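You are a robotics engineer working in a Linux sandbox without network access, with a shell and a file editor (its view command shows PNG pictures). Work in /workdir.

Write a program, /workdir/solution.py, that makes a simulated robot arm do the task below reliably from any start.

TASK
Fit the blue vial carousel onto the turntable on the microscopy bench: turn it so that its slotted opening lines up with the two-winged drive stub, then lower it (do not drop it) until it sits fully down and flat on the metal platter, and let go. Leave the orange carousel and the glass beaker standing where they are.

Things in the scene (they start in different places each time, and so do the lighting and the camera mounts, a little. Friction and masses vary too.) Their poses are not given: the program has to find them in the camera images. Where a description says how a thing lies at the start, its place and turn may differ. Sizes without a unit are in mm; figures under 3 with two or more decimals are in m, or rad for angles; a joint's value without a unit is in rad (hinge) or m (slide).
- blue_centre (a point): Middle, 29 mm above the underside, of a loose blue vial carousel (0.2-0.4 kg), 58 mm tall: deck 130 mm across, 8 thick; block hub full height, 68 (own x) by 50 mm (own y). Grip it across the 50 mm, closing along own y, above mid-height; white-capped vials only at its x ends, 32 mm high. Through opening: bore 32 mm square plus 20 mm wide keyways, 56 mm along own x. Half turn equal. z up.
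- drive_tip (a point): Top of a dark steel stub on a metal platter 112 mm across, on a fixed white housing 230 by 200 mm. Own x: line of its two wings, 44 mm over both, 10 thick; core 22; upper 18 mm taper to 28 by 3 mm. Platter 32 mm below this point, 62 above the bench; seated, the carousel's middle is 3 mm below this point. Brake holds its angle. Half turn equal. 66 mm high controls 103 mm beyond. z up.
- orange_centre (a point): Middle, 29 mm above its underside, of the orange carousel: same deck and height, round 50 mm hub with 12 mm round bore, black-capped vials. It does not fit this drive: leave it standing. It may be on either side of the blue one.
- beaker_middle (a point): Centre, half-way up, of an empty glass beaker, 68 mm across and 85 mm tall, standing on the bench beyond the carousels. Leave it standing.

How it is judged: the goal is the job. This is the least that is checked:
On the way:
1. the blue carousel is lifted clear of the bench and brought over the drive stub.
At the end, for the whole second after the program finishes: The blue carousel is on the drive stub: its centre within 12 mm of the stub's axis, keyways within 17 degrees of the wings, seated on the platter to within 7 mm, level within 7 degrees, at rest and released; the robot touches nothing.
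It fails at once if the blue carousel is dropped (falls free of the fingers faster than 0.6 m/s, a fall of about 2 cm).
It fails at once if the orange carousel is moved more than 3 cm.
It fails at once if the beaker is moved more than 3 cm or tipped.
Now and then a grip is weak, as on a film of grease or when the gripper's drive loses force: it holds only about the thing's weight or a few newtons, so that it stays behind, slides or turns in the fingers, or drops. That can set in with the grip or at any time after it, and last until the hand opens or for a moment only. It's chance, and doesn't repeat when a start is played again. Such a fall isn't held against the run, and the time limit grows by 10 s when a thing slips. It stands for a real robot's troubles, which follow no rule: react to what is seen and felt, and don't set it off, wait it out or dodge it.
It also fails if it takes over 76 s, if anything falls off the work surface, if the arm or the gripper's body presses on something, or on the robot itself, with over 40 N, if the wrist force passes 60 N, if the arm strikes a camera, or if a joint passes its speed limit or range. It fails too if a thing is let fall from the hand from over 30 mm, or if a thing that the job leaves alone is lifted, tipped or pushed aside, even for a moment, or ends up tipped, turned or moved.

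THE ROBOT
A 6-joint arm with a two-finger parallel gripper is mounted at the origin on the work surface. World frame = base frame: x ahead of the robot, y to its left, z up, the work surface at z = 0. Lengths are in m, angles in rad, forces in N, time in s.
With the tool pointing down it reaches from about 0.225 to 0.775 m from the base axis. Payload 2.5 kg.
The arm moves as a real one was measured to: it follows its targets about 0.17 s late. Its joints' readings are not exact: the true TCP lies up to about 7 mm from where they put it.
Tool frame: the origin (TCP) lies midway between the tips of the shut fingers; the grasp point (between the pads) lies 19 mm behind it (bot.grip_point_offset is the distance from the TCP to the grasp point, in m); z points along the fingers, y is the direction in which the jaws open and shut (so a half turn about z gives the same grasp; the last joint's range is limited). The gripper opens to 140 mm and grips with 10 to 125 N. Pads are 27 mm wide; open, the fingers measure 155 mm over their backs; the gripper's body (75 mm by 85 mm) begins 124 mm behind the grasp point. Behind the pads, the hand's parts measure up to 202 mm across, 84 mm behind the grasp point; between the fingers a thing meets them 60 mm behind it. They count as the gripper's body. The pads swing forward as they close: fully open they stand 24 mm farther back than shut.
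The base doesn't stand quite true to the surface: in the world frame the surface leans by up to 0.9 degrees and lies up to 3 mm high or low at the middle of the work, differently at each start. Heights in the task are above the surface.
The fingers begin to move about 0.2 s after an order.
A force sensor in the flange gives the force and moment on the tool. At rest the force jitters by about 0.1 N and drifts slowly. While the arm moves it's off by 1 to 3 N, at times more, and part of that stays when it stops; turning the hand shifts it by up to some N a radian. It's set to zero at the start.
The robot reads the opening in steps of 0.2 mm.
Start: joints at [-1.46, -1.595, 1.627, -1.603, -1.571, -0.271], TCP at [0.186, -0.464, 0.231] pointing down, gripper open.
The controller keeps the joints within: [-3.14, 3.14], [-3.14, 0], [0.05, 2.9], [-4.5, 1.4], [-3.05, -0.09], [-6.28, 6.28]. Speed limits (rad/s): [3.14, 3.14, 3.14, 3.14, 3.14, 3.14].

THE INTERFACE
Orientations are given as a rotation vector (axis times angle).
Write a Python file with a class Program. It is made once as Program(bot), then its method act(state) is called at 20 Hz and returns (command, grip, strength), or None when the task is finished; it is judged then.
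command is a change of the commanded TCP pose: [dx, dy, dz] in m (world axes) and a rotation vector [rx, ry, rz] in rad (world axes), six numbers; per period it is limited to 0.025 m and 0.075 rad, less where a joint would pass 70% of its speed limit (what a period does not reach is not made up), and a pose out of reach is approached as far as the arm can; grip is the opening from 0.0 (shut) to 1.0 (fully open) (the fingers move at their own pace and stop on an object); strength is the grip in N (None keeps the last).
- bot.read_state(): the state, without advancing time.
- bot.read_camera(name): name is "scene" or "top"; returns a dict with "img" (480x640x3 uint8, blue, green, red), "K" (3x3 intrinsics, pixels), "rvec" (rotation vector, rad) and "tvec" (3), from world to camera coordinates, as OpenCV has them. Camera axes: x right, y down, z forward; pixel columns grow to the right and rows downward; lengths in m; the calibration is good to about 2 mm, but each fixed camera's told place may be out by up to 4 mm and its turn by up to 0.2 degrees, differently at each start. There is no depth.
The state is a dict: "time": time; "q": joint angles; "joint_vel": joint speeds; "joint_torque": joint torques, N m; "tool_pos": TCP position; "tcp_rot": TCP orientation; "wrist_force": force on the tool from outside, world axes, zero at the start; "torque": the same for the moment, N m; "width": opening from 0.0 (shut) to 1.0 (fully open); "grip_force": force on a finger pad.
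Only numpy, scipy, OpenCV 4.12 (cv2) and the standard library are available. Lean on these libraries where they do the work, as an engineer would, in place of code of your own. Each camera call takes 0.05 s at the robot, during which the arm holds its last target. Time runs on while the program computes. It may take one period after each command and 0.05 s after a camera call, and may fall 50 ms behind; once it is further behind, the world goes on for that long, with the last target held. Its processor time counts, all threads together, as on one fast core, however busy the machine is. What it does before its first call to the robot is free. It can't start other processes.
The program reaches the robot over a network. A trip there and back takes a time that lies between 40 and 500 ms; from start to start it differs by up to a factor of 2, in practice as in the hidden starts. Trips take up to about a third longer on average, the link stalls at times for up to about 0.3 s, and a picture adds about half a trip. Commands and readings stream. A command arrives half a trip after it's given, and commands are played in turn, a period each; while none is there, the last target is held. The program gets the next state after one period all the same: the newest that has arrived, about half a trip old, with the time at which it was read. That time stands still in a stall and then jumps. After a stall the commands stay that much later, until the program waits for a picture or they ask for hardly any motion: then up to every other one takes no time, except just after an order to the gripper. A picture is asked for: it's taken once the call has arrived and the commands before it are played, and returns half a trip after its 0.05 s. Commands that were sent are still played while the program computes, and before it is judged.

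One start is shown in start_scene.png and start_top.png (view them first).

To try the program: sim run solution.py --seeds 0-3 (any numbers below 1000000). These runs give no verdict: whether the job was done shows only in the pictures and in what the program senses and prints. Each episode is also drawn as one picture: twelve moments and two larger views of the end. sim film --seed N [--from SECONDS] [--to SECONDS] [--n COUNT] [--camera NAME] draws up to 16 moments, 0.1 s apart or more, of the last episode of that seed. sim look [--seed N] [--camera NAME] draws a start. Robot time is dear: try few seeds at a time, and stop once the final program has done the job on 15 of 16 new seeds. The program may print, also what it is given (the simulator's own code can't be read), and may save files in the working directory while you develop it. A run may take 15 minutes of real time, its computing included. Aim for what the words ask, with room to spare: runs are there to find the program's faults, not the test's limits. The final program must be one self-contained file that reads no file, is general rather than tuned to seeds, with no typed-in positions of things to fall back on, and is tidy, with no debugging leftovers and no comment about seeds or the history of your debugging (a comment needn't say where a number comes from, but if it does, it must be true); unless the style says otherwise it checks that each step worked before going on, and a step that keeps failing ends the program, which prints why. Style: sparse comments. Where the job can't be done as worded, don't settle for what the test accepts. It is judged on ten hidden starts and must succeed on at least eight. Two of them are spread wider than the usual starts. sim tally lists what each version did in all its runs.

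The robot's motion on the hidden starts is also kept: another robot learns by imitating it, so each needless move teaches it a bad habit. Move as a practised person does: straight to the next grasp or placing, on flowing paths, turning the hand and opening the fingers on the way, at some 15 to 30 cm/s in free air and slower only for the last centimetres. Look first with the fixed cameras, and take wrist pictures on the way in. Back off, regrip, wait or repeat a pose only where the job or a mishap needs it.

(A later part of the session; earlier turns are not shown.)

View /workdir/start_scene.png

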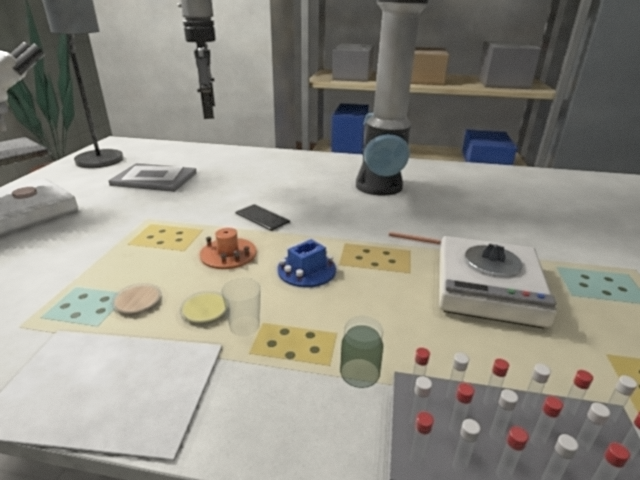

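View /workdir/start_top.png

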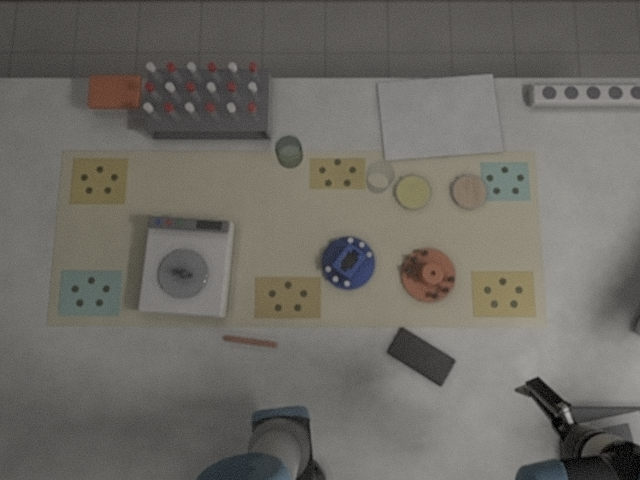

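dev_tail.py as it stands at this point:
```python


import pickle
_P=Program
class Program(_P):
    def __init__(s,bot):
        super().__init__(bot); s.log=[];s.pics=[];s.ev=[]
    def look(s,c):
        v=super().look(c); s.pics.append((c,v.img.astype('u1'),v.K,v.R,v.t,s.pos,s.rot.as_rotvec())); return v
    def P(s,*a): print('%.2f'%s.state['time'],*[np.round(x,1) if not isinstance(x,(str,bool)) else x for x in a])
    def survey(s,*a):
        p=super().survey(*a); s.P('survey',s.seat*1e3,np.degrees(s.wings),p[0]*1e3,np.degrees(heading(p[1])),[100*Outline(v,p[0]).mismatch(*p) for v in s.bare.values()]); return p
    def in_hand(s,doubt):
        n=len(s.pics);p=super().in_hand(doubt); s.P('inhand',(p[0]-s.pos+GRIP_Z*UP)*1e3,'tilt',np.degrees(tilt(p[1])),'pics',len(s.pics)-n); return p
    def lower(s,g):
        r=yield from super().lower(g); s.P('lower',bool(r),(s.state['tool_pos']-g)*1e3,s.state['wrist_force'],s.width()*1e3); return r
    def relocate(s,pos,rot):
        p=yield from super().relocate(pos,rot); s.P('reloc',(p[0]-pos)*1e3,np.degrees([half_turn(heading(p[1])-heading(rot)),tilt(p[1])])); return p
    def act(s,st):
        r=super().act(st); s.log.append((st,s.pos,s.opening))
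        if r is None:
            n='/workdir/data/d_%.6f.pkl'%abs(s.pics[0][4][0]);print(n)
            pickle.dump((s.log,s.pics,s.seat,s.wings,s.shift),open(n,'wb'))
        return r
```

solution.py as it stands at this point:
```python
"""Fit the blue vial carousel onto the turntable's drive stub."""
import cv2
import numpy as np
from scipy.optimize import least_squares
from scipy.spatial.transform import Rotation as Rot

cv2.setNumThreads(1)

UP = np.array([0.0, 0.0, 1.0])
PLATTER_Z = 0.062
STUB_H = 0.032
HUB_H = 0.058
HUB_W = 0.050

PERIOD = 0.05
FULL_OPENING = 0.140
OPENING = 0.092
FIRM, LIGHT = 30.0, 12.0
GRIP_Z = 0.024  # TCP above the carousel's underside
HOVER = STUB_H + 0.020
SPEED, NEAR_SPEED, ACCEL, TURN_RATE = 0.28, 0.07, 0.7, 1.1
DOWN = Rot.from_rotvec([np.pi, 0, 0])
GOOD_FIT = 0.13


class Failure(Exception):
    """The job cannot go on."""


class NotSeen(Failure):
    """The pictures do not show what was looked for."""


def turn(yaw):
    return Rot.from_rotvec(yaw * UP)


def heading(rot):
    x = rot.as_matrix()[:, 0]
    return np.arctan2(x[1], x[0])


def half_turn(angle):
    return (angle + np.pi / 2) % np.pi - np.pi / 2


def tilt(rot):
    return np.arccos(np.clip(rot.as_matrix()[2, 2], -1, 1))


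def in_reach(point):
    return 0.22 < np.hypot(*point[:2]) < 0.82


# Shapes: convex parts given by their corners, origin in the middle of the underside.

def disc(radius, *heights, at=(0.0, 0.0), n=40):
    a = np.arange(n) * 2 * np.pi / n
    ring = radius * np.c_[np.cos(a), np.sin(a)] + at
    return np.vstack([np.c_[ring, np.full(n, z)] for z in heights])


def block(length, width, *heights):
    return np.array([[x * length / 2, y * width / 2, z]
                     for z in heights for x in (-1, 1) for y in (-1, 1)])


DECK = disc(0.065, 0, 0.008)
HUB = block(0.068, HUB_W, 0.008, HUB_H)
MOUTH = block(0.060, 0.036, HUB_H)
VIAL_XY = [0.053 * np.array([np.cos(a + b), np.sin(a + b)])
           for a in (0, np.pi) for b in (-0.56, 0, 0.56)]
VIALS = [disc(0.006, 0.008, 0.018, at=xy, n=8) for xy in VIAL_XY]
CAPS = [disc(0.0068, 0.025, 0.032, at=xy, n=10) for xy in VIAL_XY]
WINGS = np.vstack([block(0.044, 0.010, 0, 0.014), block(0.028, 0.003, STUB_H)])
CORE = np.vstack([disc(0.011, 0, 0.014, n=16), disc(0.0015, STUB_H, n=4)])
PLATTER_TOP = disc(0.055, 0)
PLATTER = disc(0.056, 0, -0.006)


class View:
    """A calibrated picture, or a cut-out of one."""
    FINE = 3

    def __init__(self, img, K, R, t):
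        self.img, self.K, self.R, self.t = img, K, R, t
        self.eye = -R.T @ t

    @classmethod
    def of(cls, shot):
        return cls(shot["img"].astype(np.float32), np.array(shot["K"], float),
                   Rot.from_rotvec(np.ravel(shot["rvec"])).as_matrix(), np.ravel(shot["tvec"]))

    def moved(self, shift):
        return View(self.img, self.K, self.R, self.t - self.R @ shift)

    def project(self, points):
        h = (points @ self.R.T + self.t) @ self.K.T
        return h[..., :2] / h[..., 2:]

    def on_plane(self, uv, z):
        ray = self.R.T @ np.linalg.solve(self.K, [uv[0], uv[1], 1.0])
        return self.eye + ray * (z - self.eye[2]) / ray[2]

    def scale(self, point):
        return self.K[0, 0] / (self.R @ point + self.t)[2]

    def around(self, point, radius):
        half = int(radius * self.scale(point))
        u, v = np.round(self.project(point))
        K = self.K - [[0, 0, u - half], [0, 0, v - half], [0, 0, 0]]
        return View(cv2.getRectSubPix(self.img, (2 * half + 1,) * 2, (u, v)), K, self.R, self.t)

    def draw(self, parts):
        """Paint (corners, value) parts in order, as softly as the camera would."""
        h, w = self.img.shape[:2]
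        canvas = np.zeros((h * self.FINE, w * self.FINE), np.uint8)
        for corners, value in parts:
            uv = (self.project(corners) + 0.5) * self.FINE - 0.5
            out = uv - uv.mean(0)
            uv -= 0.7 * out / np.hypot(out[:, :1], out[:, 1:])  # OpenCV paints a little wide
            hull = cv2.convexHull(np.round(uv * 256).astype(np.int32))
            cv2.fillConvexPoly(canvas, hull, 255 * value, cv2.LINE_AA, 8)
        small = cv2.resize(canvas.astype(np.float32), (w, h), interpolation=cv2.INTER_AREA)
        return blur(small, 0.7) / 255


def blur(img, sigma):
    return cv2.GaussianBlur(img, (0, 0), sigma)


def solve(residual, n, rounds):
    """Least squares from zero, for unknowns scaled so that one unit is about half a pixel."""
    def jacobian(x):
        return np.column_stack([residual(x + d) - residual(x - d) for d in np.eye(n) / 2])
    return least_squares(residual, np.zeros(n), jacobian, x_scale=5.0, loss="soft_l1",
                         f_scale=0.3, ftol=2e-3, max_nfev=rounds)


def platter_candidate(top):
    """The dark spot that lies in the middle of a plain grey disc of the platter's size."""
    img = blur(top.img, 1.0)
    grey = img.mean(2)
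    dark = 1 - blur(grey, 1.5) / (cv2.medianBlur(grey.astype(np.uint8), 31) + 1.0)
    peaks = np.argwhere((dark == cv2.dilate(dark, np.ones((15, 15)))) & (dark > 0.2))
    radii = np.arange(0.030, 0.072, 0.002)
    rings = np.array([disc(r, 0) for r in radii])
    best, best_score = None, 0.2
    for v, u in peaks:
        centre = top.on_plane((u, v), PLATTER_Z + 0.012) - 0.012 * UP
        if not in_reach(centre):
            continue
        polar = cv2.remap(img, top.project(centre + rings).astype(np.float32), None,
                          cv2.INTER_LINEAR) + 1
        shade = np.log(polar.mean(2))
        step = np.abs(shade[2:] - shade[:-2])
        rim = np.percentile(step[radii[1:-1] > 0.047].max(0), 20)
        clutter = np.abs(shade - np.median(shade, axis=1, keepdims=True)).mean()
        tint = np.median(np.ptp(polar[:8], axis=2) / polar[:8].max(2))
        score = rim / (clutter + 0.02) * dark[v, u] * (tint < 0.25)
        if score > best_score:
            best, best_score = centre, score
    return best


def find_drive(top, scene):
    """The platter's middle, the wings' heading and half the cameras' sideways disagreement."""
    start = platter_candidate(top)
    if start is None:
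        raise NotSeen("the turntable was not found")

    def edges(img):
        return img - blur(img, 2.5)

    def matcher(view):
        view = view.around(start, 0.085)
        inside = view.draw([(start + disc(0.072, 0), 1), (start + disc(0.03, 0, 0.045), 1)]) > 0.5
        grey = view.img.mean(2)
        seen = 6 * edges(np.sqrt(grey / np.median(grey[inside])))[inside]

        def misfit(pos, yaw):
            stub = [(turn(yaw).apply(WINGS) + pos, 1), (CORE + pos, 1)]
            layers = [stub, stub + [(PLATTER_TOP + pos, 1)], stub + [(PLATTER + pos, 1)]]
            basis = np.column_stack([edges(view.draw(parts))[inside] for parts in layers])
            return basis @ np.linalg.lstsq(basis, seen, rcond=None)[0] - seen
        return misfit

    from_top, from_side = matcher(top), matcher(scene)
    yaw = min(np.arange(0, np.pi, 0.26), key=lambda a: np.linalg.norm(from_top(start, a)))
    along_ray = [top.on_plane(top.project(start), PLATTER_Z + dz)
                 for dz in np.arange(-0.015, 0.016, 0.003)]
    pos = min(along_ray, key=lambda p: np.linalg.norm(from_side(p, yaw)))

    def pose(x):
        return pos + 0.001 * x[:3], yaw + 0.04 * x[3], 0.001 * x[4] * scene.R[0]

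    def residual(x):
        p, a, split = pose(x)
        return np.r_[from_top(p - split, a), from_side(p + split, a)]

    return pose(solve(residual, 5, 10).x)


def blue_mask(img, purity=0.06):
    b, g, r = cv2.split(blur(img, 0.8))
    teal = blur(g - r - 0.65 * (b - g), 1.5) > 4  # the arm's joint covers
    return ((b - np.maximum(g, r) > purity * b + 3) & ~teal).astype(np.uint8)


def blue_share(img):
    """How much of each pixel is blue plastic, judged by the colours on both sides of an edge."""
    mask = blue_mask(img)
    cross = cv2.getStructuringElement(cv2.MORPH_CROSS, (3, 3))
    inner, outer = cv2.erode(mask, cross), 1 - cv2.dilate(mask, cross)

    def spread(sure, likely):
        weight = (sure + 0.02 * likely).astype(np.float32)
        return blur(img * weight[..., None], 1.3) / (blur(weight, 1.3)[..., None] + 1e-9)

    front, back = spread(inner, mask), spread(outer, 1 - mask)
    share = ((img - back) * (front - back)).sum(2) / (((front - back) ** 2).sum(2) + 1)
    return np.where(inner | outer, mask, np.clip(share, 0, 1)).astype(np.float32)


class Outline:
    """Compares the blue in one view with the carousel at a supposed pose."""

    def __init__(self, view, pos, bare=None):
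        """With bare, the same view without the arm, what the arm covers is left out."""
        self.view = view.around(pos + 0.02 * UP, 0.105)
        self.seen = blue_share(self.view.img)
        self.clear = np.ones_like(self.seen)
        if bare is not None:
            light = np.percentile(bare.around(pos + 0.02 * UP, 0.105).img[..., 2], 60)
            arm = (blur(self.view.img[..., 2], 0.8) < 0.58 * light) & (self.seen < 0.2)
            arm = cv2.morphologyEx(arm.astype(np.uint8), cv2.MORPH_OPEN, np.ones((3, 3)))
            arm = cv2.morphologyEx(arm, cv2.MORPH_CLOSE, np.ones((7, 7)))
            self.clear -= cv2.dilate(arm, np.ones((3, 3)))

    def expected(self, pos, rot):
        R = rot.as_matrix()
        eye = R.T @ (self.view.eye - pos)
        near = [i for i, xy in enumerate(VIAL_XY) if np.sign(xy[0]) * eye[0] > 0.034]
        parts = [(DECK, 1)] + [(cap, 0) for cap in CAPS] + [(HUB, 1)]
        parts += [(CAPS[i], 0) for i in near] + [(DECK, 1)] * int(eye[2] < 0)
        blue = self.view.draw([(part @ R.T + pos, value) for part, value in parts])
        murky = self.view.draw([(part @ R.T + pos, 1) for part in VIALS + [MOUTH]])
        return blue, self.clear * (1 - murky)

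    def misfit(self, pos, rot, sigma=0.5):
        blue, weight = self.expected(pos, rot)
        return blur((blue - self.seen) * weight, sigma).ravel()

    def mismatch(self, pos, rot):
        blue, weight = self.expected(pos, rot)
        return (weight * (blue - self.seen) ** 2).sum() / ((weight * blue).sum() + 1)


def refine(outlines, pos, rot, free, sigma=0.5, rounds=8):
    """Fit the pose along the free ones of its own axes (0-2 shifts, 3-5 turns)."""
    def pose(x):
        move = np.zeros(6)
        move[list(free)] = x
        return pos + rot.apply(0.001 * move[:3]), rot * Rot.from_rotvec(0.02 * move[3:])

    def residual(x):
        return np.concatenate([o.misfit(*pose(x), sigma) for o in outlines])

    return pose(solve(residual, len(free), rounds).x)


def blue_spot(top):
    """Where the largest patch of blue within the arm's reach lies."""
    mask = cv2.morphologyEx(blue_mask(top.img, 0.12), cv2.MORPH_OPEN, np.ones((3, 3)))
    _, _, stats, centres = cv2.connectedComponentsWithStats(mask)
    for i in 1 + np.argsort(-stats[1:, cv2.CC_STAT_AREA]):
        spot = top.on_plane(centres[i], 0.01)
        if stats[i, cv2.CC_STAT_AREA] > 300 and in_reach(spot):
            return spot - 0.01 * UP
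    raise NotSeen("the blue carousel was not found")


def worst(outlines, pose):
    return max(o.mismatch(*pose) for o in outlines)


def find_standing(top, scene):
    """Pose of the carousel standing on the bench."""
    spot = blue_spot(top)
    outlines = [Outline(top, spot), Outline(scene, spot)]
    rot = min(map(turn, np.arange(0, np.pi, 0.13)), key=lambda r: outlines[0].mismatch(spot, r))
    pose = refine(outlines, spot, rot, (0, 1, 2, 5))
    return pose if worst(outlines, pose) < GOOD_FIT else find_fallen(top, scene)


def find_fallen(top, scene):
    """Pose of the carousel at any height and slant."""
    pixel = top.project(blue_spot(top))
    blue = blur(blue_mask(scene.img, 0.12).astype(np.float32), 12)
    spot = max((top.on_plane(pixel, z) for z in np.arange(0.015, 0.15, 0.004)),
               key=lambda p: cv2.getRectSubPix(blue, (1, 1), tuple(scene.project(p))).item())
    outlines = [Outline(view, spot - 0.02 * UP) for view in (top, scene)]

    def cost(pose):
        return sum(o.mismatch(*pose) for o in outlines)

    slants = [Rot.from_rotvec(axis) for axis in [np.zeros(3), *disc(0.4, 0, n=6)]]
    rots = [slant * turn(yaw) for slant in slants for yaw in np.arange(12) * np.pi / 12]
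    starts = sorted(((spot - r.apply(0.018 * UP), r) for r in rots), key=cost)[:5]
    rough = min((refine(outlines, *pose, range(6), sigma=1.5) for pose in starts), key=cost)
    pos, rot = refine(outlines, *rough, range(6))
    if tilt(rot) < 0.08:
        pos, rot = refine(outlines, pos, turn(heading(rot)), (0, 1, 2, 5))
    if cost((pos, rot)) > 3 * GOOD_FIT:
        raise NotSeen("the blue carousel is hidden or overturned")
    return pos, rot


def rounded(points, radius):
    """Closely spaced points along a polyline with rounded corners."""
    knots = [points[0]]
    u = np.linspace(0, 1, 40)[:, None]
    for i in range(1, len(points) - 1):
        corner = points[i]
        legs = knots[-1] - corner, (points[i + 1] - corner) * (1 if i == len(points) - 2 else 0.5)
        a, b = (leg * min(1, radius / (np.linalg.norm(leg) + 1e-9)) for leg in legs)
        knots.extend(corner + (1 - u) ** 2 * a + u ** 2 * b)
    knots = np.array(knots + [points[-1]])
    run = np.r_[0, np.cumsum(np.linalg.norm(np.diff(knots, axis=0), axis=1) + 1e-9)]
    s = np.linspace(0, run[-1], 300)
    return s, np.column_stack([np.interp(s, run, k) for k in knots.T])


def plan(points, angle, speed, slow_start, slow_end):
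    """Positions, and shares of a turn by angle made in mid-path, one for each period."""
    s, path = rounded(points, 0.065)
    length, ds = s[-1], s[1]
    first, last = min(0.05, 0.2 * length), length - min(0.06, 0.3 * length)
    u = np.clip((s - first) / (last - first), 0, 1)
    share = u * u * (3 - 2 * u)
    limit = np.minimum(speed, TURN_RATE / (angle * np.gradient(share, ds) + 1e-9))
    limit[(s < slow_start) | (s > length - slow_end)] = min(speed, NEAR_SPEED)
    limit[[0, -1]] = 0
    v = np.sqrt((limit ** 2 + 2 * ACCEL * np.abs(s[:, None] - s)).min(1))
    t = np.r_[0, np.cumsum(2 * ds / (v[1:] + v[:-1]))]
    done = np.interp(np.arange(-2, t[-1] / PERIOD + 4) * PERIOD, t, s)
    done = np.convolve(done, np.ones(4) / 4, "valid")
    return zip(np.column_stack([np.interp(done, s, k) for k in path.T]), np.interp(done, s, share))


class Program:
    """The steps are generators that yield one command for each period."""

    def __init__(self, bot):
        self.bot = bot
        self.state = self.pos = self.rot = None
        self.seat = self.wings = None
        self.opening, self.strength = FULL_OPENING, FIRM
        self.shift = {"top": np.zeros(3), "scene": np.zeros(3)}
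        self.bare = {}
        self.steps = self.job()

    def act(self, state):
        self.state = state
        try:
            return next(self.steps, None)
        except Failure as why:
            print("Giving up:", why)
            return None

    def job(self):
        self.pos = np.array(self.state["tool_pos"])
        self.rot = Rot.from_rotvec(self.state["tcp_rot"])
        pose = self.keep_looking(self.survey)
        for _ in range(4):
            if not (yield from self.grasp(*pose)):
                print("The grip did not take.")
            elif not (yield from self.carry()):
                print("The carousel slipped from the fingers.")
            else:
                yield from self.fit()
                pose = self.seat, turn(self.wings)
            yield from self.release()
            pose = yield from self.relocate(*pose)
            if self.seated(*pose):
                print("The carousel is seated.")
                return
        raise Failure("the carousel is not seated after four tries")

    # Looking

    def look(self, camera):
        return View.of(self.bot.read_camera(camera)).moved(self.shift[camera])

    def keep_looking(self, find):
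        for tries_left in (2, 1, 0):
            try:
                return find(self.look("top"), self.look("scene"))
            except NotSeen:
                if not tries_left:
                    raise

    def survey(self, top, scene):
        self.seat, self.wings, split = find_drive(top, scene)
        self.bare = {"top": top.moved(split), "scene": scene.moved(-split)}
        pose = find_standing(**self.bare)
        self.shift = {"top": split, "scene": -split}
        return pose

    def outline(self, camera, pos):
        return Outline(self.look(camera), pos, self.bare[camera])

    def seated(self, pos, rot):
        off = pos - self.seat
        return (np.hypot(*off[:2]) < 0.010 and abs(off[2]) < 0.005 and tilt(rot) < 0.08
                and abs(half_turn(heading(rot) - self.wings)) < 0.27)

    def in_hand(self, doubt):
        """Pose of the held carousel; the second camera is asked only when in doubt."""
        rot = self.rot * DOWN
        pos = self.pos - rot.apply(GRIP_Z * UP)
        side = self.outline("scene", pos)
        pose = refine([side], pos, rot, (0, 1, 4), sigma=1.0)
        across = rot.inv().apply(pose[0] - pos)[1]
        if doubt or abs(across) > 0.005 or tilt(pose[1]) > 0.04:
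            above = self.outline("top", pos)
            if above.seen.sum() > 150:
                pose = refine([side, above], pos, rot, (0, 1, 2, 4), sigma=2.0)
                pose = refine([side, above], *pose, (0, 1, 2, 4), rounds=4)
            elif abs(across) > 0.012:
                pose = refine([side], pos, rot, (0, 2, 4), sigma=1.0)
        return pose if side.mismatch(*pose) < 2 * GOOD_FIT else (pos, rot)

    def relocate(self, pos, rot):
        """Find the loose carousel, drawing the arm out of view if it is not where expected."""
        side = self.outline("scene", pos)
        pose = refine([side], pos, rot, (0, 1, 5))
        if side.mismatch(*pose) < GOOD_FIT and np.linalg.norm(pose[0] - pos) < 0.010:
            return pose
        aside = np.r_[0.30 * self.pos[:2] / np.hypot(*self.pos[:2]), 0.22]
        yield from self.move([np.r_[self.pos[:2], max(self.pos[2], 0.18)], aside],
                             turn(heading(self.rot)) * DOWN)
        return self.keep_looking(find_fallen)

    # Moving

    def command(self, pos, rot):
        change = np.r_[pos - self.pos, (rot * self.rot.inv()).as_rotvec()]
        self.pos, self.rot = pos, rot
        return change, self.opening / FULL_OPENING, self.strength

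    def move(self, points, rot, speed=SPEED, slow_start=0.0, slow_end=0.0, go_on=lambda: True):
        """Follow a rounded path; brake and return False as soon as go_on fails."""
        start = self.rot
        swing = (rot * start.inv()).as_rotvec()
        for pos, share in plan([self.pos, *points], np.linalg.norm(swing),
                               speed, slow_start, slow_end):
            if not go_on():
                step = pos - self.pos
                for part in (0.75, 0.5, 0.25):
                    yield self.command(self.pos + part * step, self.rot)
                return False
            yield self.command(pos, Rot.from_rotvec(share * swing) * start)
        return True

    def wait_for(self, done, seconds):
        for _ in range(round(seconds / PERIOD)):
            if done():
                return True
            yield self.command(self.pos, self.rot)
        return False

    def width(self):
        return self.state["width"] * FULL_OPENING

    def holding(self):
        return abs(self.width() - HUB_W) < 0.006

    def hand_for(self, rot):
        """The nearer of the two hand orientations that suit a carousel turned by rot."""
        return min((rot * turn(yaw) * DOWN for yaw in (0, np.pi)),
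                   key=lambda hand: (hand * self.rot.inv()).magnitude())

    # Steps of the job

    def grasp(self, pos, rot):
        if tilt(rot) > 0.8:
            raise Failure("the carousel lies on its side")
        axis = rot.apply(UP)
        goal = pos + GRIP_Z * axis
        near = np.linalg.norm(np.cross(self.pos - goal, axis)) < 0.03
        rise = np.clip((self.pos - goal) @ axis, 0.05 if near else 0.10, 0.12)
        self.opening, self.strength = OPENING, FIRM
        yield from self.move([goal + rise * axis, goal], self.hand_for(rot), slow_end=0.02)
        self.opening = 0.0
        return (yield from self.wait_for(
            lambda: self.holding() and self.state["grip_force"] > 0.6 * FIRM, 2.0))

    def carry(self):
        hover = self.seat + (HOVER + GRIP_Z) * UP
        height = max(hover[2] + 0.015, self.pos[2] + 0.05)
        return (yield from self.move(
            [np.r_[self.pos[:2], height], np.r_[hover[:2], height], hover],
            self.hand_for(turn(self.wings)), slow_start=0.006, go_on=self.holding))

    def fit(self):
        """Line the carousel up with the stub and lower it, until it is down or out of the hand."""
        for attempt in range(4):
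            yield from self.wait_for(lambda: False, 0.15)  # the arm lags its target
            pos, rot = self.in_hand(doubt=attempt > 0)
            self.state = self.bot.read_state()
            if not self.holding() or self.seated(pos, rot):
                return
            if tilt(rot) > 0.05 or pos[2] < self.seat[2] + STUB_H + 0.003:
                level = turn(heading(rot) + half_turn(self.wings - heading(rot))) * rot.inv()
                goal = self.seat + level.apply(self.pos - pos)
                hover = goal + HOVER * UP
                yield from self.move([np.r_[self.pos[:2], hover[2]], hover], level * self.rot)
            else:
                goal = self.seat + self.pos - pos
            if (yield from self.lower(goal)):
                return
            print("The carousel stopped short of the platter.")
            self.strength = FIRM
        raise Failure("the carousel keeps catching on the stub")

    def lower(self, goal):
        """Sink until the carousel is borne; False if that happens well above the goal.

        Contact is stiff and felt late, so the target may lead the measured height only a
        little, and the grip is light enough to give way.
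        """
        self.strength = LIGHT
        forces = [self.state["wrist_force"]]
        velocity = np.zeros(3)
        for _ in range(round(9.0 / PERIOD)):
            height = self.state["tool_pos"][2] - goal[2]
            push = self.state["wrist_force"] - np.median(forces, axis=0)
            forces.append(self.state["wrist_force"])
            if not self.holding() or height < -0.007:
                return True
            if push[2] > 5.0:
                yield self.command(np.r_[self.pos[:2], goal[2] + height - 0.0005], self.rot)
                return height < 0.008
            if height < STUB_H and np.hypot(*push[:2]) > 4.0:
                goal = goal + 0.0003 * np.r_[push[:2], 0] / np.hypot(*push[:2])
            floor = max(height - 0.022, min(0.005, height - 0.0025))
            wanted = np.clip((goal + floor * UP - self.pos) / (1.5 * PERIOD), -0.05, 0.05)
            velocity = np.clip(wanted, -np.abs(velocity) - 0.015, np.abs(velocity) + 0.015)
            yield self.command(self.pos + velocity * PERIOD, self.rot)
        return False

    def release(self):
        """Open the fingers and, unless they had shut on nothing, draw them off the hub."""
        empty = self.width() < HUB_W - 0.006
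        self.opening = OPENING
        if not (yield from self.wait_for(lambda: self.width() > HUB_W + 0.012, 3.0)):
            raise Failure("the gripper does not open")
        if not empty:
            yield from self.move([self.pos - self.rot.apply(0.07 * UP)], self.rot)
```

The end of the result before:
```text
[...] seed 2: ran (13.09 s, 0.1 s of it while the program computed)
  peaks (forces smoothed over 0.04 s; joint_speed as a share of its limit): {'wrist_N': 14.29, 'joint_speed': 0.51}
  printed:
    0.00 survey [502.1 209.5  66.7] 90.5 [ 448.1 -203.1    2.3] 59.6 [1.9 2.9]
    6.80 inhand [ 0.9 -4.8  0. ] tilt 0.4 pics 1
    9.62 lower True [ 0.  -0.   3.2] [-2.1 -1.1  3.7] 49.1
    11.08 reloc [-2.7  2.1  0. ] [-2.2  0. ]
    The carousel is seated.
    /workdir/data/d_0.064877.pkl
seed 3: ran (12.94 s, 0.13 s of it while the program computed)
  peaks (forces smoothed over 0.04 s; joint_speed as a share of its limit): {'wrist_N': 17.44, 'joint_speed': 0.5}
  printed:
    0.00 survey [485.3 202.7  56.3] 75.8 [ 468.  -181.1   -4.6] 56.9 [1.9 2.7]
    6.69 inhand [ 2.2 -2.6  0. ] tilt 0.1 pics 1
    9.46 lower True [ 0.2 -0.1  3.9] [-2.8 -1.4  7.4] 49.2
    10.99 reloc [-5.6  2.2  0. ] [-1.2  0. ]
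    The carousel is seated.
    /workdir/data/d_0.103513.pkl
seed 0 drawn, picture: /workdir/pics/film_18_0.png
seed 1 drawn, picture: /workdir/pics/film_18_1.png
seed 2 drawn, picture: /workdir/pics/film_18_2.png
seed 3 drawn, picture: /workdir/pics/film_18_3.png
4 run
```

```bash
cd /workdir; cat > t3.py <<'E'
import pickle,glob
from solution import *
np.set_printoptions(precision=1,suppress=True,linewidth=170)
rows=[]
def show(O,pose):
    r=[]
    for o in O:
        e,w=o.expected(*pose)
        r+=[o.view.img*1.3,np.dstack([o.seen,e,(1-w)*.7])*255]
    rows.append(np.hstack([cv2.resize(a.astype('f4'),(300,300),interpolation=0) for a in r]))
for f in sorted(glob.glob('data/e_*')):
    log,pics,(p,y,sp,q,r)=pickle.load(open(f,'rb'))
    V=lambda k:[View.of(pics['scene'+k][0]).moved(-sp),View.of(pics['top'+k][0]).moved(sp)]
    for k,pos,rot in(('1',q,Rot.from_rotvec(r)),('2',p+.052*UP,turn(y)),('4',p,turn(y))):
        O=[Outline(v,pos,b) for v,b in zip(V(k),V('0'))]
        for free in((0,1,2,4),range(6)):
            pose=refine(O,pos,rot,free,sigma=2);pose=refine(O,*pose,free)
            print(k,(pose[0]-pos)*1e3,np.degrees((rot.inv()*pose[1]).as_rotvec()),[round(100*float(o.mismatch(*pose))) for o in O])
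        if k=='2':show(O,pose)
log,pics,seat,w,sh=pickle.load(open('data/d_0.112620.pkl','rb'))
V=[View(p[1].astype('f4'),*p[2:5]) for p in pics];print([p[0] for p in pics])
O=[Outline(V[3],seat,V[1]),Outline(V[4],seat,V[0])];pose=refine(O,seat,turn(w),range(6),sigma=1);show(O,pose);print((pose[0]-seat)*1e3,np.degrees(tilt(pose[1])))
for st,c,g in log[45:190:2]:print('%.2f'%st['time'],c*1e3,(st['tool_pos'])*1e3,st['wrist_force'],'w %.1f gf %.1f'%(st['width']*140,st['grip_force']))
cv2.imwrite('pics/o.png',np.clip(np.vstack(rows),0,255).astype('u1'))
E
python3 t3.py
```

View /workdir/pics/o.png

```text
1 [-25.9  -3.5 -16.5] [ 0.  -2.5 -0. ] [3, 38]
1 [-26.1  -3.  -15.4] [ 1.7 -2.4 -1. ] [3, 38]
2 [-2.8 -0.8 -1.1] [ 0.  -0.6 -0. ] [3, 1]
2 [-2.9 -0.7  0.3] [ 2.4 -1.1 -1. ] [2, 1]
4 [0.  0.4 1.5] [-0.  -1.4  0. ] [4, 14]
4 [-0.2  0.4  2.2] [ 1.8 -1.6 -1.5] [4, 15]
1 [-2.8  2.6 -1.6] [-0.  -2.4  0. ] [5, 75]
1 [-4.5  3.8 11.9] [24.7 -0.1  6.1] [19, 63]
2 [-4.4 -1.  -4.3] [0.  0.6 0. ] [3, 11]
2 [-4.5 -1.1 -2.8] [ 2.7  1.3 -1.4] [3, 10]
4 [-0.2  0.2  1. ] [ 0.  -0.5  0. ] [4, 2]
4 [-0.4  0.2  1.3] [ 0.8 -0.4 -0.5] [4, 2]
['top', 'scene', 'scene', 'scene', 'top', 'scene']
[-3.8  2.3  3.7] 4.202285634255914
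3.51 [ 628.8 -236.3   63. ] [ 517.3 -294.5  161.6] [0.3 3.5 0.3] w 92.0 gf 0.0
3.62 [ 628.8 -236.3   46.2] [ 545.8 -279.8  155.6] [ 1.7  3.5 -1. ] w 92.0 gf 0.0
3.70 [ 628.8 -236.3   35.7] [ 564.1 -270.5  151.4] [ 1.3  3.6 -0.4] w 92.0 gf 0.0
3.77 [ 628.8 -236.3   28.3] [ 582.  -261.3  145.5] [2.  4.6 1. ] w 92.0 gf 0.0
3.95 [ 628.8 -236.3   21.9] [ 614.9 -244.2  117.2] [ 1.3  4.8 -0.7] w 92.0 gf 0.0
4.04 [ 628.8 -236.3   18.4] [ 623.5 -239.5   95.7] [2.2 5.8 0.2] w 92.0 gf 0.0
4.14 [ 628.8 -236.3   17.7] [ 627.3 -237.4   72.7] [ 2.   5.6 -0. ] w 92.0 gf 0.0
4.21 [ 628.8 -236.3   17.7] [ 628.1 -236.8   59.7] [ 1.9  4.5 -0.8] w 92.0 gf 0.0
4.31 [ 628.8 -236.3   17.7] [ 628.5 -236.4   45.1] [ 2.1  4.5 -0.6] w 92.0 gf 0.0
4.40 [ 628.8 -236.3   17.7] [ 628.7 -236.3   35.5] [1.3 4.8 0.5] w 92.0 gf 0.0
4.54 [ 628.8 -236.3   17.7] [ 628.7 -236.3   25. ] [ 1.5  4.8 -0.1] w 92.0 gf 0.0
4.65 [ 628.8 -236.3   17.7] [ 628.7 -236.3   20.3] [1.5 4.2 0.2] w 92.0 gf 0.0
4.75 [ 628.8 -236.3   17.7] [ 628.7 -236.3   18.5] [1.6 5.2 0.2] w 92.0 gf 0.0
4.85 [ 628.8 -236.3   17.7] [ 628.7 -236.3   17.9] [1.8 5.  0.2] w 89.6 gf 0.0
4.93 [ 628.8 -236.3   17.7] [ 628.8 -236.3   17.8] [1.4 4.9 0.3] w 69.6 gf 0.0
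4.97 [ 628.8 -236.3   17.7] [ 628.8 -236.3   17.8] [1.3 4.7 0. ] w 61.4 gf 0.0
5.07 [ 628.8 -236.3   18.9] [ 629.  -236.5   18.1] [0.9 5.1 2.9] w 49.2 gf 31.6
5.13 [ 628.8 -236.3   23.7] [ 629.  -236.5   18.1] [1.5 5.5 3.4] w 49.2 gf 31.6
5.23 [ 628.8 -236.3   34. ] [ 629.  -236.5   18.1] [1.1 5.5 3.5] w 49.2 gf 31.7
5.44 [ 628.8 -236.3   51. ] [ 629.  -236.5   18. ] [1.4 5.3 3.6] w 49.2 gf 31.7
5.54 [ 628.8 -236.3   74.6] [ 629.  -236.5   18.1] [1.6 5.5 3.3] w 49.2 gf 31.7
5.65 [ 628.3 -234.4  101.8] [ 628.8 -236.3   18.2] [ 1.5  4.7 -3. ] w 49.2 gf 31.4
5.72 [ 625.6 -223.1  126.9] [ 628.4 -236.1   19.2] [ 1.2  4.9 -4.1] w 49.2 gf 31.4
5.83 [ 620.3 -200.6  142.1] [ 628.4 -236.1   24.1] [ 1.1  4.7 -4.6] w 49.2 gf 33.0
5.95 [ 613.9 -173.8  146.1] [ 628.4 -236.1   36.6] [ 0.7  5.  -5.5] w 49.2 gf 33.0
6.05 [ 607.6 -147.3  146.1] [ 628.5 -236.1   53.6] [ 1.7  4.4 -4.3] w 49.2 gf 33.0
6.15 [ 601.6 -122.5  146.1] [ 628.6 -235.8   76.5] [ 1.8  4.4 -4.3] w 49.2 gf 32.9
6.25 [596.1 -99.1 146.1] [ 627.8 -231.5  101.9] [ 1.8  3.8 -2.6] w 49.2 gf 32.9
6.35 [590.7 -76.5 146.1] [ 624.9 -218.7  124.1] [ 1.4  2.5 -2.8] w 49.2 gf 32.9
6.45 [585.4 -54.1 146.1] [ 620.  -197.5  137.9] [ 2.3  3.  -2.6] w 49.2 gf 32.9
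6.53 [580.  -31.5 146.1] [ 615.1 -176.6  142.9] [ 1.8  3.8 -3. ] w 49.2 gf 32.9
6.64 [574.4  -8.1 146.1] [ 608.4 -148.9  145.1] [ 0.9  4.1 -3.3] w 49.2 gf 32.9
6.74 [568.5  16.8 146.1] [ 602.9 -126.3  145.6] [ 1.7  1.8 -2.7] w 49.2 gf 32.9
6.80 [562.1  43.4 146.1] [ 599.7 -113.2  145.7] [ 1.2  3.1 -4.9] w 49.2 gf 32.9
6.90 [555.6  70.6 146.1] [594.3 -90.7 145.8] [ 1.6  2.  -4.1] w 49.2 gf 32.9
7.04 [549.2  97.8 146.1] [587.7 -63.2 145.9] [ 1.8  1.8 -3.7] w 49.2 gf 32.9
7.14 [542.7 125.  146.1] [583.6 -46.5 145.8] [ 1.4  1.3 -3.4] w 49.2 gf 32.9
7.24 [536.2 152.1 146.1] [578.7 -25.7 145.7] [ 1.   0.1 -4.4] w 49.2 gf 32.9
7.35 [530.3 176.9 145. ] [572.8  -0.4 145.8] [-0.3 -0.5 -3.3] w 49.2 gf 32.9
7.45 [525.8 195.8 142. ] [566.9  24.9 145.8] [ 1.2  0.1 -2.5] w 49.2 gf 32.9
7.55 [523.1 207.1 137.2] [560.6  51.3 145.8] [-0.1 -0.9 -3.5] w 49.2 gf 32.9
7.62 [522.3 210.3 132.5] [555.8  71.6 145.8] [-0.5 -0.2 -3.8] w 49.2 gf 32.9
7.75 [522.3 210.5 131.1] [547.8 105.5 145.8] [-0.6 -1.6 -2.6] w 49.2 gf 32.9
7.85 [522.3 210.5 131.1] [541.3 132.5 145.7] [-1.2  0.4 -3.4] w 49.2 gf 32.9
7.92 [522.3 210.5 131.1] [537.1 150.  145.5] [-1.3 -0.5 -2.8] w 49.2 gf 32.9
8.64 [521.9 212.8 128.8] [522.1 210.4 130.8] [-0.7 -0.4 -3.2] w 49.2 gf 32.9
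8.73 [521.8 215.4 124.1] [522.1 210.5 130.8] [-0.4 -0.3 -3.4] w 49.2 gf 32.9
8.84 [521.8 215.7 119.1] [522.1 210.5 130.7] [-0.5 -0.3 -3.1] w 49.2 gf 32.9
8.94 [521.8 215.8 114.1] [522.  210.5 130.7] [-0.8 -0.5 -3. ] w 49.2 gf 32.9
9.05 [521.8 215.8 109.7] [522.1 210.5 130.7] [-0.6 -0.3 -3.3] w 49.2 gf 32.9
9.12 [521.8 215.8 108.8] [522.1 210.5 130.7] [-0.9 -0.2 -3.1] w 49.2 gf 32.9
9.22 [521.8 215.8 108.1] [521.9 211.5 129.8] [-0.1 -0.5 -2.8] w 49.2 gf 32.9
9.32 [521.8 215.8 105.6] [521.8 213.6 126.9] [-0.7 -0.1 -2.3] w 49.1 gf 31.8
9.44 [521.8 215.8 101.2] [521.6 215.1 121.7] [-0.7 -0.2 -3. ] w 49.1 gf 30.5
9.54 [521.8 215.8  96.2] [521.6 215.6 116.9] [-0.4  0.2 -3.3] w 49.1 gf 30.5
9.62 [521.8 215.8  92.1] [521.6 215.7 113. ] [-0.5 -0.5 -3.1] w 49.1 gf 30.5
9.75 [521.8 215.8  88.5] [521.5 215.7 109.6] [-0.6 -0.1 -2.9] w 49.1 gf 30.5
9.85 [521.8 215.8  86.7] [521.6 215.7 108.3] [-0.9 -0.2 -2.9] w 49.1 gf 30.5
9.93 [521.8 215.8  85.2] [521.6 215.8 106.7] [-0.3  0.1 -3.1] w 49.1 gf 30.5
10.06 [521.8 215.8  84.2] [521.6 215.8 102.6] [-0.3 -0.  -2.9] w 49.1 gf 30.5
10.16 [521.8 215.8  84.1] [521.7 215.8  98.2] [ 0.7 -0.4 -2.7] w 49.1 gf 30.5
10.25 [521.8 215.8  84.1] [521.8 215.8  94.3] [ 0.9 -0.1 -2.9] w 49.1 gf 30.5
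10.33 [521.8 215.8  84.1] [521.8 215.8  91.2] [ 1.4  0.1 -3.2] w 49.1 gf 30.5
10.43 [521.8 215.8  88.1] [521.9 215.8  88.6] [-1.3  2.   6.1] w 49.1 gf 31.3
10.55 [521.8 215.8  88.1] [522.3 216.1  87. ] [-5.9  1.9 23.9] w 49.2 gf 33.0
10.64 [521.8 215.8  88.1] [522.6 216.1  86.9] [-10.   -0.1  35.5] w 49.2 gf 33.9
12.12 [521.8 215.8  88.1] [522.  215.8  87.9] [ 2.7  0.3 -4.3] w 49.1 gf 30.6
12.21 [521.8 215.8  88.1] [521.9 215.8  87.9] [ 2.5  0.6 -4.4] w 49.1 gf 30.6
12.31 [521.8 215.8  88.1] [521.9 215.8  87.9] [ 2.7  0.6 -4.5] w 49.1 gf 30.6
12.38 [521.8 215.8  88.1] [521.9 215.8  87.9] [ 2.7  0.2 -4.5] w 49.1 gf 30.6
12.48 [521.8 215.8  88.1] [521.9 215.8  87.9] [ 2.6  0.2 -4.3] w 49.1 gf 30.6
12.58 [521.8 215.8  88.1] [521.9 215.8  87.9] [ 2.8  0.5 -4.8] w 49.1 gf 30.6
12.66 [521.8 215.8  88.1] [521.8 215.8  88. ] [-0.8 -0.3  0.1] w 57.1 gf 0.0
```

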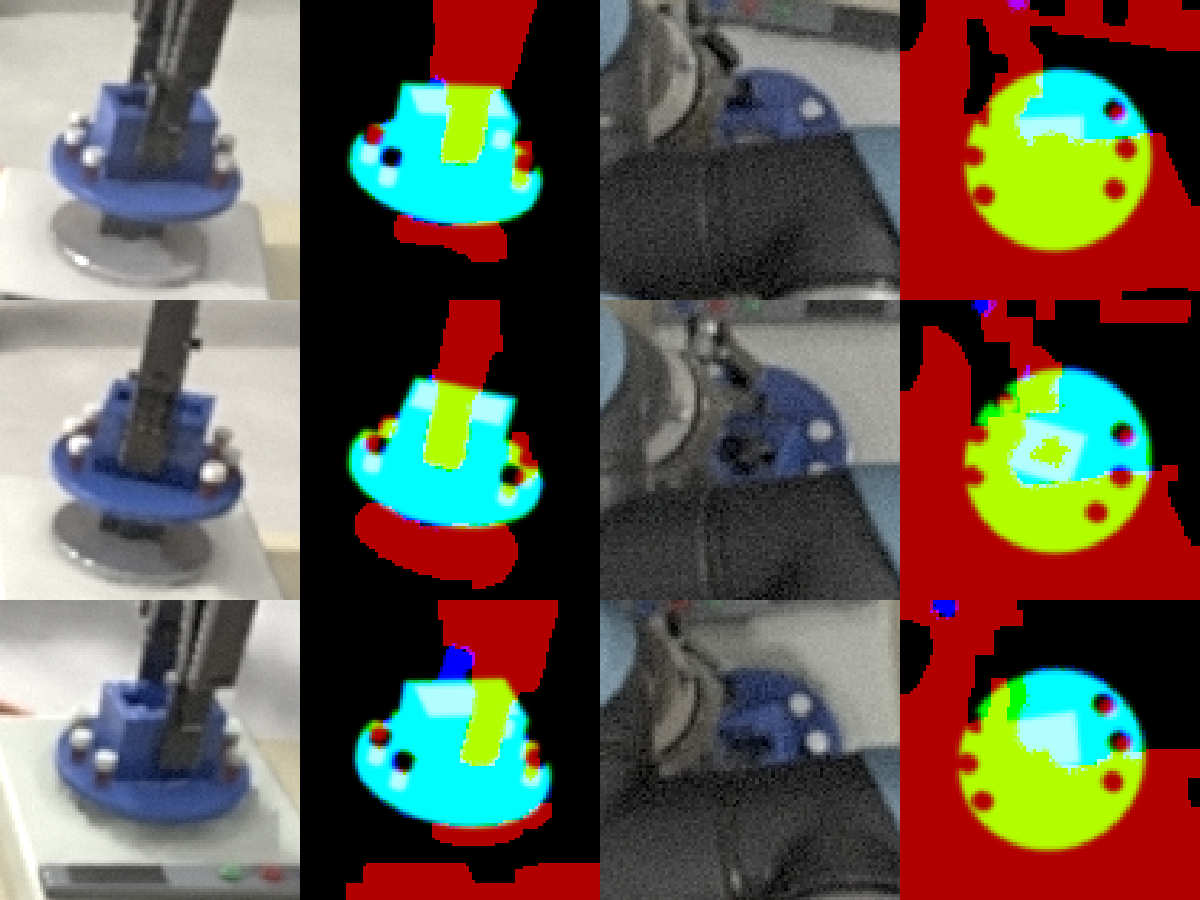

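```bash
cd /workdir; python3 - <<'E'
s=open('solution.py').read()
def rep(a,b):
    global s
    assert a in s,a
    s=s.replace(a,b)
def between(a,b,new):
    global s
    s=s[:s.index(a)]+new+s[s.index(b):]
rep("FIRM, LIGHT = 30.0, 12.0","GRIP = 15.0  # light, so that the hub slides in the pads before a jam overloads the wrist")
rep("self.opening, self.strength = FULL_OPENING, FIRM","self.opening = FULL_OPENING")
rep("self.opening, self.strength = OPENING, FIRM","self.opening = OPENING")
rep("FULL_OPENING, self.strength","FULL_OPENING, GRIP")
rep("0.6 * FIRM","0.6 * GRIP")
rep("purity=0.06","purity=0.05");rep("purity * b + 3","purity * b + 5")
between("    def in_hand","    def relocate",'''    def in_hand(self):
        """Pose of the held carousel, and how far off its height may be."""
        rot = self.rot * DOWN
        pos = self.pos - rot.apply(GRIP_Z * UP)
        side, above = self.outline("scene", pos), self.outline("top", pos)
        slid = refine([side], pos, rot, (0, 2, 4), sigma=2.0)
        pose = refine([side, above], *slid, (0, 1, 2, 4), sigma=0.8)
        across = rot.inv().apply(pose[0] - pos)[1]
        if above.seen.sum() > 150 and abs(across) < 0.018 and worst([side, above], pose) < 0.3:
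            return *pose, 0.004
        if side.mismatch(*slid) < 2 * GOOD_FIT:
            return *slid, 0.010
        return pos, rot, 0.025

''')
between("    def fit(self)","    def release",'''    def fit(self):
        """Line the carousel up with the stub and lower it, until it is down or out of the hand."""
        for _ in range(3):
            yield from self.wait_for(lambda: False, 0.2)  # the arm lags its target
            pos, rot, doubt = self.in_hand()
            self.state = self.bot.read_state()
            if not self.holding() or self.seated(pos, rot):
                return
            goal = self.seat + self.pos - pos
            if tilt(rot) > 0.05 or pos[2] < self.seat[2] + STUB_H + 0.003:
                level = turn(heading(rot) + half_turn(self.wings - heading(rot))) * rot.inv()
                goal = self.seat + level.apply(self.pos - pos)
                hover = goal + HOVER * UP
                yield from self.move([np.r_[self.pos[:2], hover[2]], hover], level * self.rot)
                yield from self.wait_for(self.arrived, 1.5)
            if (yield from self.lower(goal, doubt)):
                return
            print("The carousel stopped short of the platter.")
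        raise Failure("the carousel keeps catching on the stub")

    def lower(self, goal, doubt):
        """Sink until the carousel is borne; False if that happens well above the goal."""
        forces = [self.state["wrist_force"]]
        velocity = np.zeros(3)
        for _ in range(round(12.0 / PERIOD)):
            height = self.state["tool_pos"][2] - goal[2]
            push = self.state["wrist_force"] - np.median(forces, axis=0)
            forces.append(self.state["wrist_force"])
            if not self.holding() or height < -doubt - 0.002:
                return True
            if push[2] > 4.0:
                yield self.command(np.r_[self.pos[:2], goal[2] + height - 0.0005], self.rot)
                return height < 0.007
            if height < STUB_H and np.hypot(*push[:2]) > 4.0:
                goal = goal + 0.0003 * np.r_[push[:2], 0] / np.hypot(*push[:2])
            # Contact is stiff and felt late, so near it the target leads the arm only a little.
            floor = min(doubt, height - 0.0025)
            wanted = np.clip((goal + floor * UP - self.pos) / (1.5 * PERIOD), -0.05, 0.05)
            velocity = np.clip(wanted, -np.abs(velocity) - 0.015, np.abs(velocity) + 0.015)
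            yield self.command(self.pos + velocity * PERIOD, self.rot)
        return False

''')
rep("    def width(self):",'''    def arrived(self):
        return np.linalg.norm(self.state["tool_pos"] - self.pos) < 0.004

    def width(self):''')
open('solution.py','w').write(s)
t=open('dev_tail.py').read()
t=t.replace("in_hand(s,doubt)","in_hand(s)").replace("in_hand(doubt)","in_hand()").replace("'pics',len(s.pics)-n","'doubt',p[2]*1e3,'gf',s.state['grip_force']")
open('dev_tail.py','w').write(t)
E
cat solution.py dev_tail.py > dev.py; sim run dev.py --seeds 4-11 | grep -v drawn
```

```text
seed 4: stopped at 9.18 s: the program stopped with an error, or used up its computing time (9.18 s, 0.2 s of it while the program computed)
  peaks (forces smoothed over 0.04 s; joint_speed as a share of its limit): {'wrist_N': 6.92, 'joint_speed': 0.44}
  printed:
    Traceback (most recent call last):
      File "/workdir/dev.py", line 576, in act
        r=super().act(st); s.log.append((st,s.pos,s.opening))
      File "/workdir/dev.py", line 366, in act
        return next(self.steps, None)
      File "/workdir/dev.py", line 381, in job
        yield from self.fit()
      File "/workdir/dev.py", line 522, in fit
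        if (yield from self.lower(goal, doubt)):
                       ~~~~~~~~~~^^^^^^^^^^^^^
    TypeError: Program.lower() takes 2 positional arguments but 3 were given
    0.00 survey [553.5 231.3  67.1] 89.3 [425.1 -62.    8.7] 67.0 [3.6 6.3]
    7.56 inhand [-5.9 -1.7 -3.4] tilt 0.8 doubt 4.0 gf 15.2
seed 5: stopped at 9.11 s: the program stopped with an error, or used up its computing time (9.11 s, 0.16 s of it while the program computed)
  peaks (forces smoothed over 0.04 s; joint_speed as a share of its limit): {'wrist_N': 6.72, 'joint_speed': 0.5}
  printed:
    Traceback (most recent call last):
      File "/workdir/dev.py", line 576, in act
        r=super().act(st); s.log.append((st,s.pos,s.opening))
      File "/workdir/dev.py", line 366, in act
        return next(self.steps, None)
      File "/workdir/dev.py", line 381, in job
        yield from self.fit()
      File "/workdir/dev.py", line 522, in fit
        if (yield from self.lower(goal, doubt)):
                       ~~~~~~~~~~^^^^^^^^^^^^^
    TypeError: Program.lower() takes 2 positional arguments but 3 were given
    0.00 survey [544.  258.4  64.9] 68.7 [ 543.9 -204.4   -1.3] 148.7 [2.4 2.9]
    7.67 inhand [-4.8 -7.4 -2. ] tilt 0.6 doubt 4.0 gf 15.2
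seed 6: stopped at 8.41 s: the program stopped with an error, or used up its computing time (8.41 s, 0.18 s of it while the program computed)
  peaks (forces smoothed over 0.04 s; joint_speed as a share of its limit): {'wrist_N': 4.22, 'joint_speed': 0.54}
  printed:
    Traceback (most recent call last):
      File "/workdir/dev.py", line 576, in act
        r=super().act(st); s.log.append((st,s.pos,s.opening))
      File "/workdir/dev.py", line 366, in act
        return next(self.steps, None)
      File "/workdir/dev.py", line 381, in job
        yield from self.fit()
      File "/workdir/dev.py", line 522, in fit
        if (yield from self.lower(goal, doubt)):
                       ~~~~~~~~~~^^^^^^^^^^^^^
    TypeError: Program.lower() takes 2 positional arguments but 3 were given
    0.00 survey [487.4 264.4  66.4] 94.6 [429.3  -4.1   6.1] 40.4 [5.7 4.8]
    7.17 inhand [-5.2  0.3 -2.5] tilt 0.7 doubt 4.0 gf 15.5
seed 7: stopped at 9.47 s: the program stopped with an error, or used up its computing time (9.47 s, 0.18 s of it while the program computed)
  peaks (forces smoothed over 0.04 s; joint_speed as a share of its limit): {'wrist_N': 6.26, 'joint_speed': 0.25}
  printed:
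    Traceback (most recent call last):
      File "/workdir/dev.py", line 576, in act
        r=super().act(st); s.log.append((st,s.pos,s.opening))
      File "/workdir/dev.py", line 366, in act
        return next(self.steps, None)
      File "/workdir/dev.py", line 381, in job
        yield from self.fit()
      File "/workdir/dev.py", line 522, in fit
        if (yield from self.lower(goal, doubt)):
                       ~~~~~~~~~~^^^^^^^^^^^^^
    TypeError: Program.lower() takes 2 positional arguments but 3 were given
    0.00 survey [526.9 269.1  66.1] 78.3 [ 5.005e+02 -3.720e+02 -5.000e-01] 12.7 [2.  5.4]
    8.15 inhand [-5.4  1.3 -3. ] tilt 0.5 doubt 4.0 gf 16.0
seed 8: stopped at 14.22 s: the program stopped with an error, or used up its computing time (14.22 s, 0.15 s of it while the program computed)
  peaks (forces smoothed over 0.04 s; joint_speed as a share of its limit): {'wrist_N': 5.28, 'joint_speed': 0.42}
  printed:
    Traceback (most recent call last):
      File "/workdir/dev.py", line 576, in act
        r=super().act(st); s.log.append((st,s.pos,s.opening))
      File "/workdir/dev.py", line 366, in act
        return next(self.steps, None)
      File "/workdir/dev.py", line 381, in job
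        yield from self.fit()
      File "/workdir/dev.py", line 522, in fit
        if (yield from self.lower(goal, doubt)):
                       ~~~~~~~~~~^^^^^^^^^^^^^
    TypeError: Program.lower() takes 2 positional arguments but 3 were given
    0.00 survey [506.2 278.6  56. ] 109.6 [482.8 -59.6  -4.1] 65.2 [2.8 4.6]
    The carousel slipped from the fingers.
    7.30 reloc [-3.5  1.1  0. ] [0.5 0. ]
    12.70 inhand [-5.1  1.3 -1.1] tilt 0.3 doubt 4.0 gf 15.8
seed 9: stopped at 9.00 s: the program stopped with an error, or used up its computing time (9.0 s, 0.13 s of it while the program computed)
  peaks (forces smoothed over 0.04 s; joint_speed as a share of its limit): {'wrist_N': 8.5, 'joint_speed': 0.39}
  printed:
    Traceback (most recent call last):
      File "/workdir/dev.py", line 576, in act
        r=super().act(st); s.log.append((st,s.pos,s.opening))
      File "/workdir/dev.py", line 366, in act
        return next(self.steps, None)
      File "/workdir/dev.py", line 381, in job
        yield from self.fit()
      File "/workdir/dev.py", line 522, in fit
        if (yield from self.lower(goal, doubt)):
                       ~~~~~~~~~~^^^^^^^^^^^^^
    TypeError: Program.lower() takes 2 positional arguments but 3 were given
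    0.00 survey [553.7 209.9  62.9] 105.8 [ 470.7 -272.2    5.3] 151.2 [2.7 3.7]
    7.49 inhand [-0.9 -4.3 -1.8] tilt 0.9 doubt 4.0 gf 15.2
seed 10: stopped at 9.42 s: the program stopped with an error, or used up its computing time (9.42 s, 0.17 s of it while the program computed)
  peaks (forces smoothed over 0.04 s; joint_speed as a share of its limit): {'wrist_N': 7.24, 'joint_speed': 0.52}
  printed:
    Traceback (most recent call last):
      File "/workdir/dev.py", line 576, in act
        r=super().act(st); s.log.append((st,s.pos,s.opening))
      File "/workdir/dev.py", line 366, in act
        return next(self.steps, None)
      File "/workdir/dev.py", line 381, in job
        yield from self.fit()
      File "/workdir/dev.py", line 522, in fit
        if (yield from self.lower(goal, doubt)):
                       ~~~~~~~~~~^^^^^^^^^^^^^
    TypeError: Program.lower() takes 2 positional arguments but 3 were given
    0.00 survey [554.2 203.5  62.4] 85.2 [ 4.115e+02 -1.552e+02  2.000e-01] 34.0 [3.2 8.4]
    7.50 inhand [-6.5  4.2 -0.9] tilt 0.6 doubt 4.0 gf 15.3
seed 11: stopped at 9.22 s: the program stopped with an error, or used up its computing time (9.22 s, 0.13 s of it while the program computed)
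  peaks (forces smoothed over 0.04 s; joint_speed as a share of its limit): {'wrist_N': 5.99, 'joint_speed': 0.27}
  printed:
    Traceback (most recent call last):
      File "/workdir/dev.py", line 576, in act
        r=super().act(st); s.log.append((st,s.pos,s.opening))
      File "/workdir/dev.py", line 366, in act
        return next(self.steps, None)
      File "/workdir/dev.py", line 381, in job
        yield from self.fit()
      File "/workdir/dev.py", line 522, in fit
        if (yield from self.lower(goal, doubt)):
                       ~~~~~~~~~~^^^^^^^^^^^^^
    TypeError: Program.lower() takes 2 positional arguments but 3 were given
    0.00 survey [531.2 185.1  54.1] 95.6 [ 426.4 -349.4   -3.8] 16.6 [2.1 5.4]
    7.74 inhand [-9.   3.8 -2.1] tilt 0.1 doubt 4.0 gf 15.1
8 run
```

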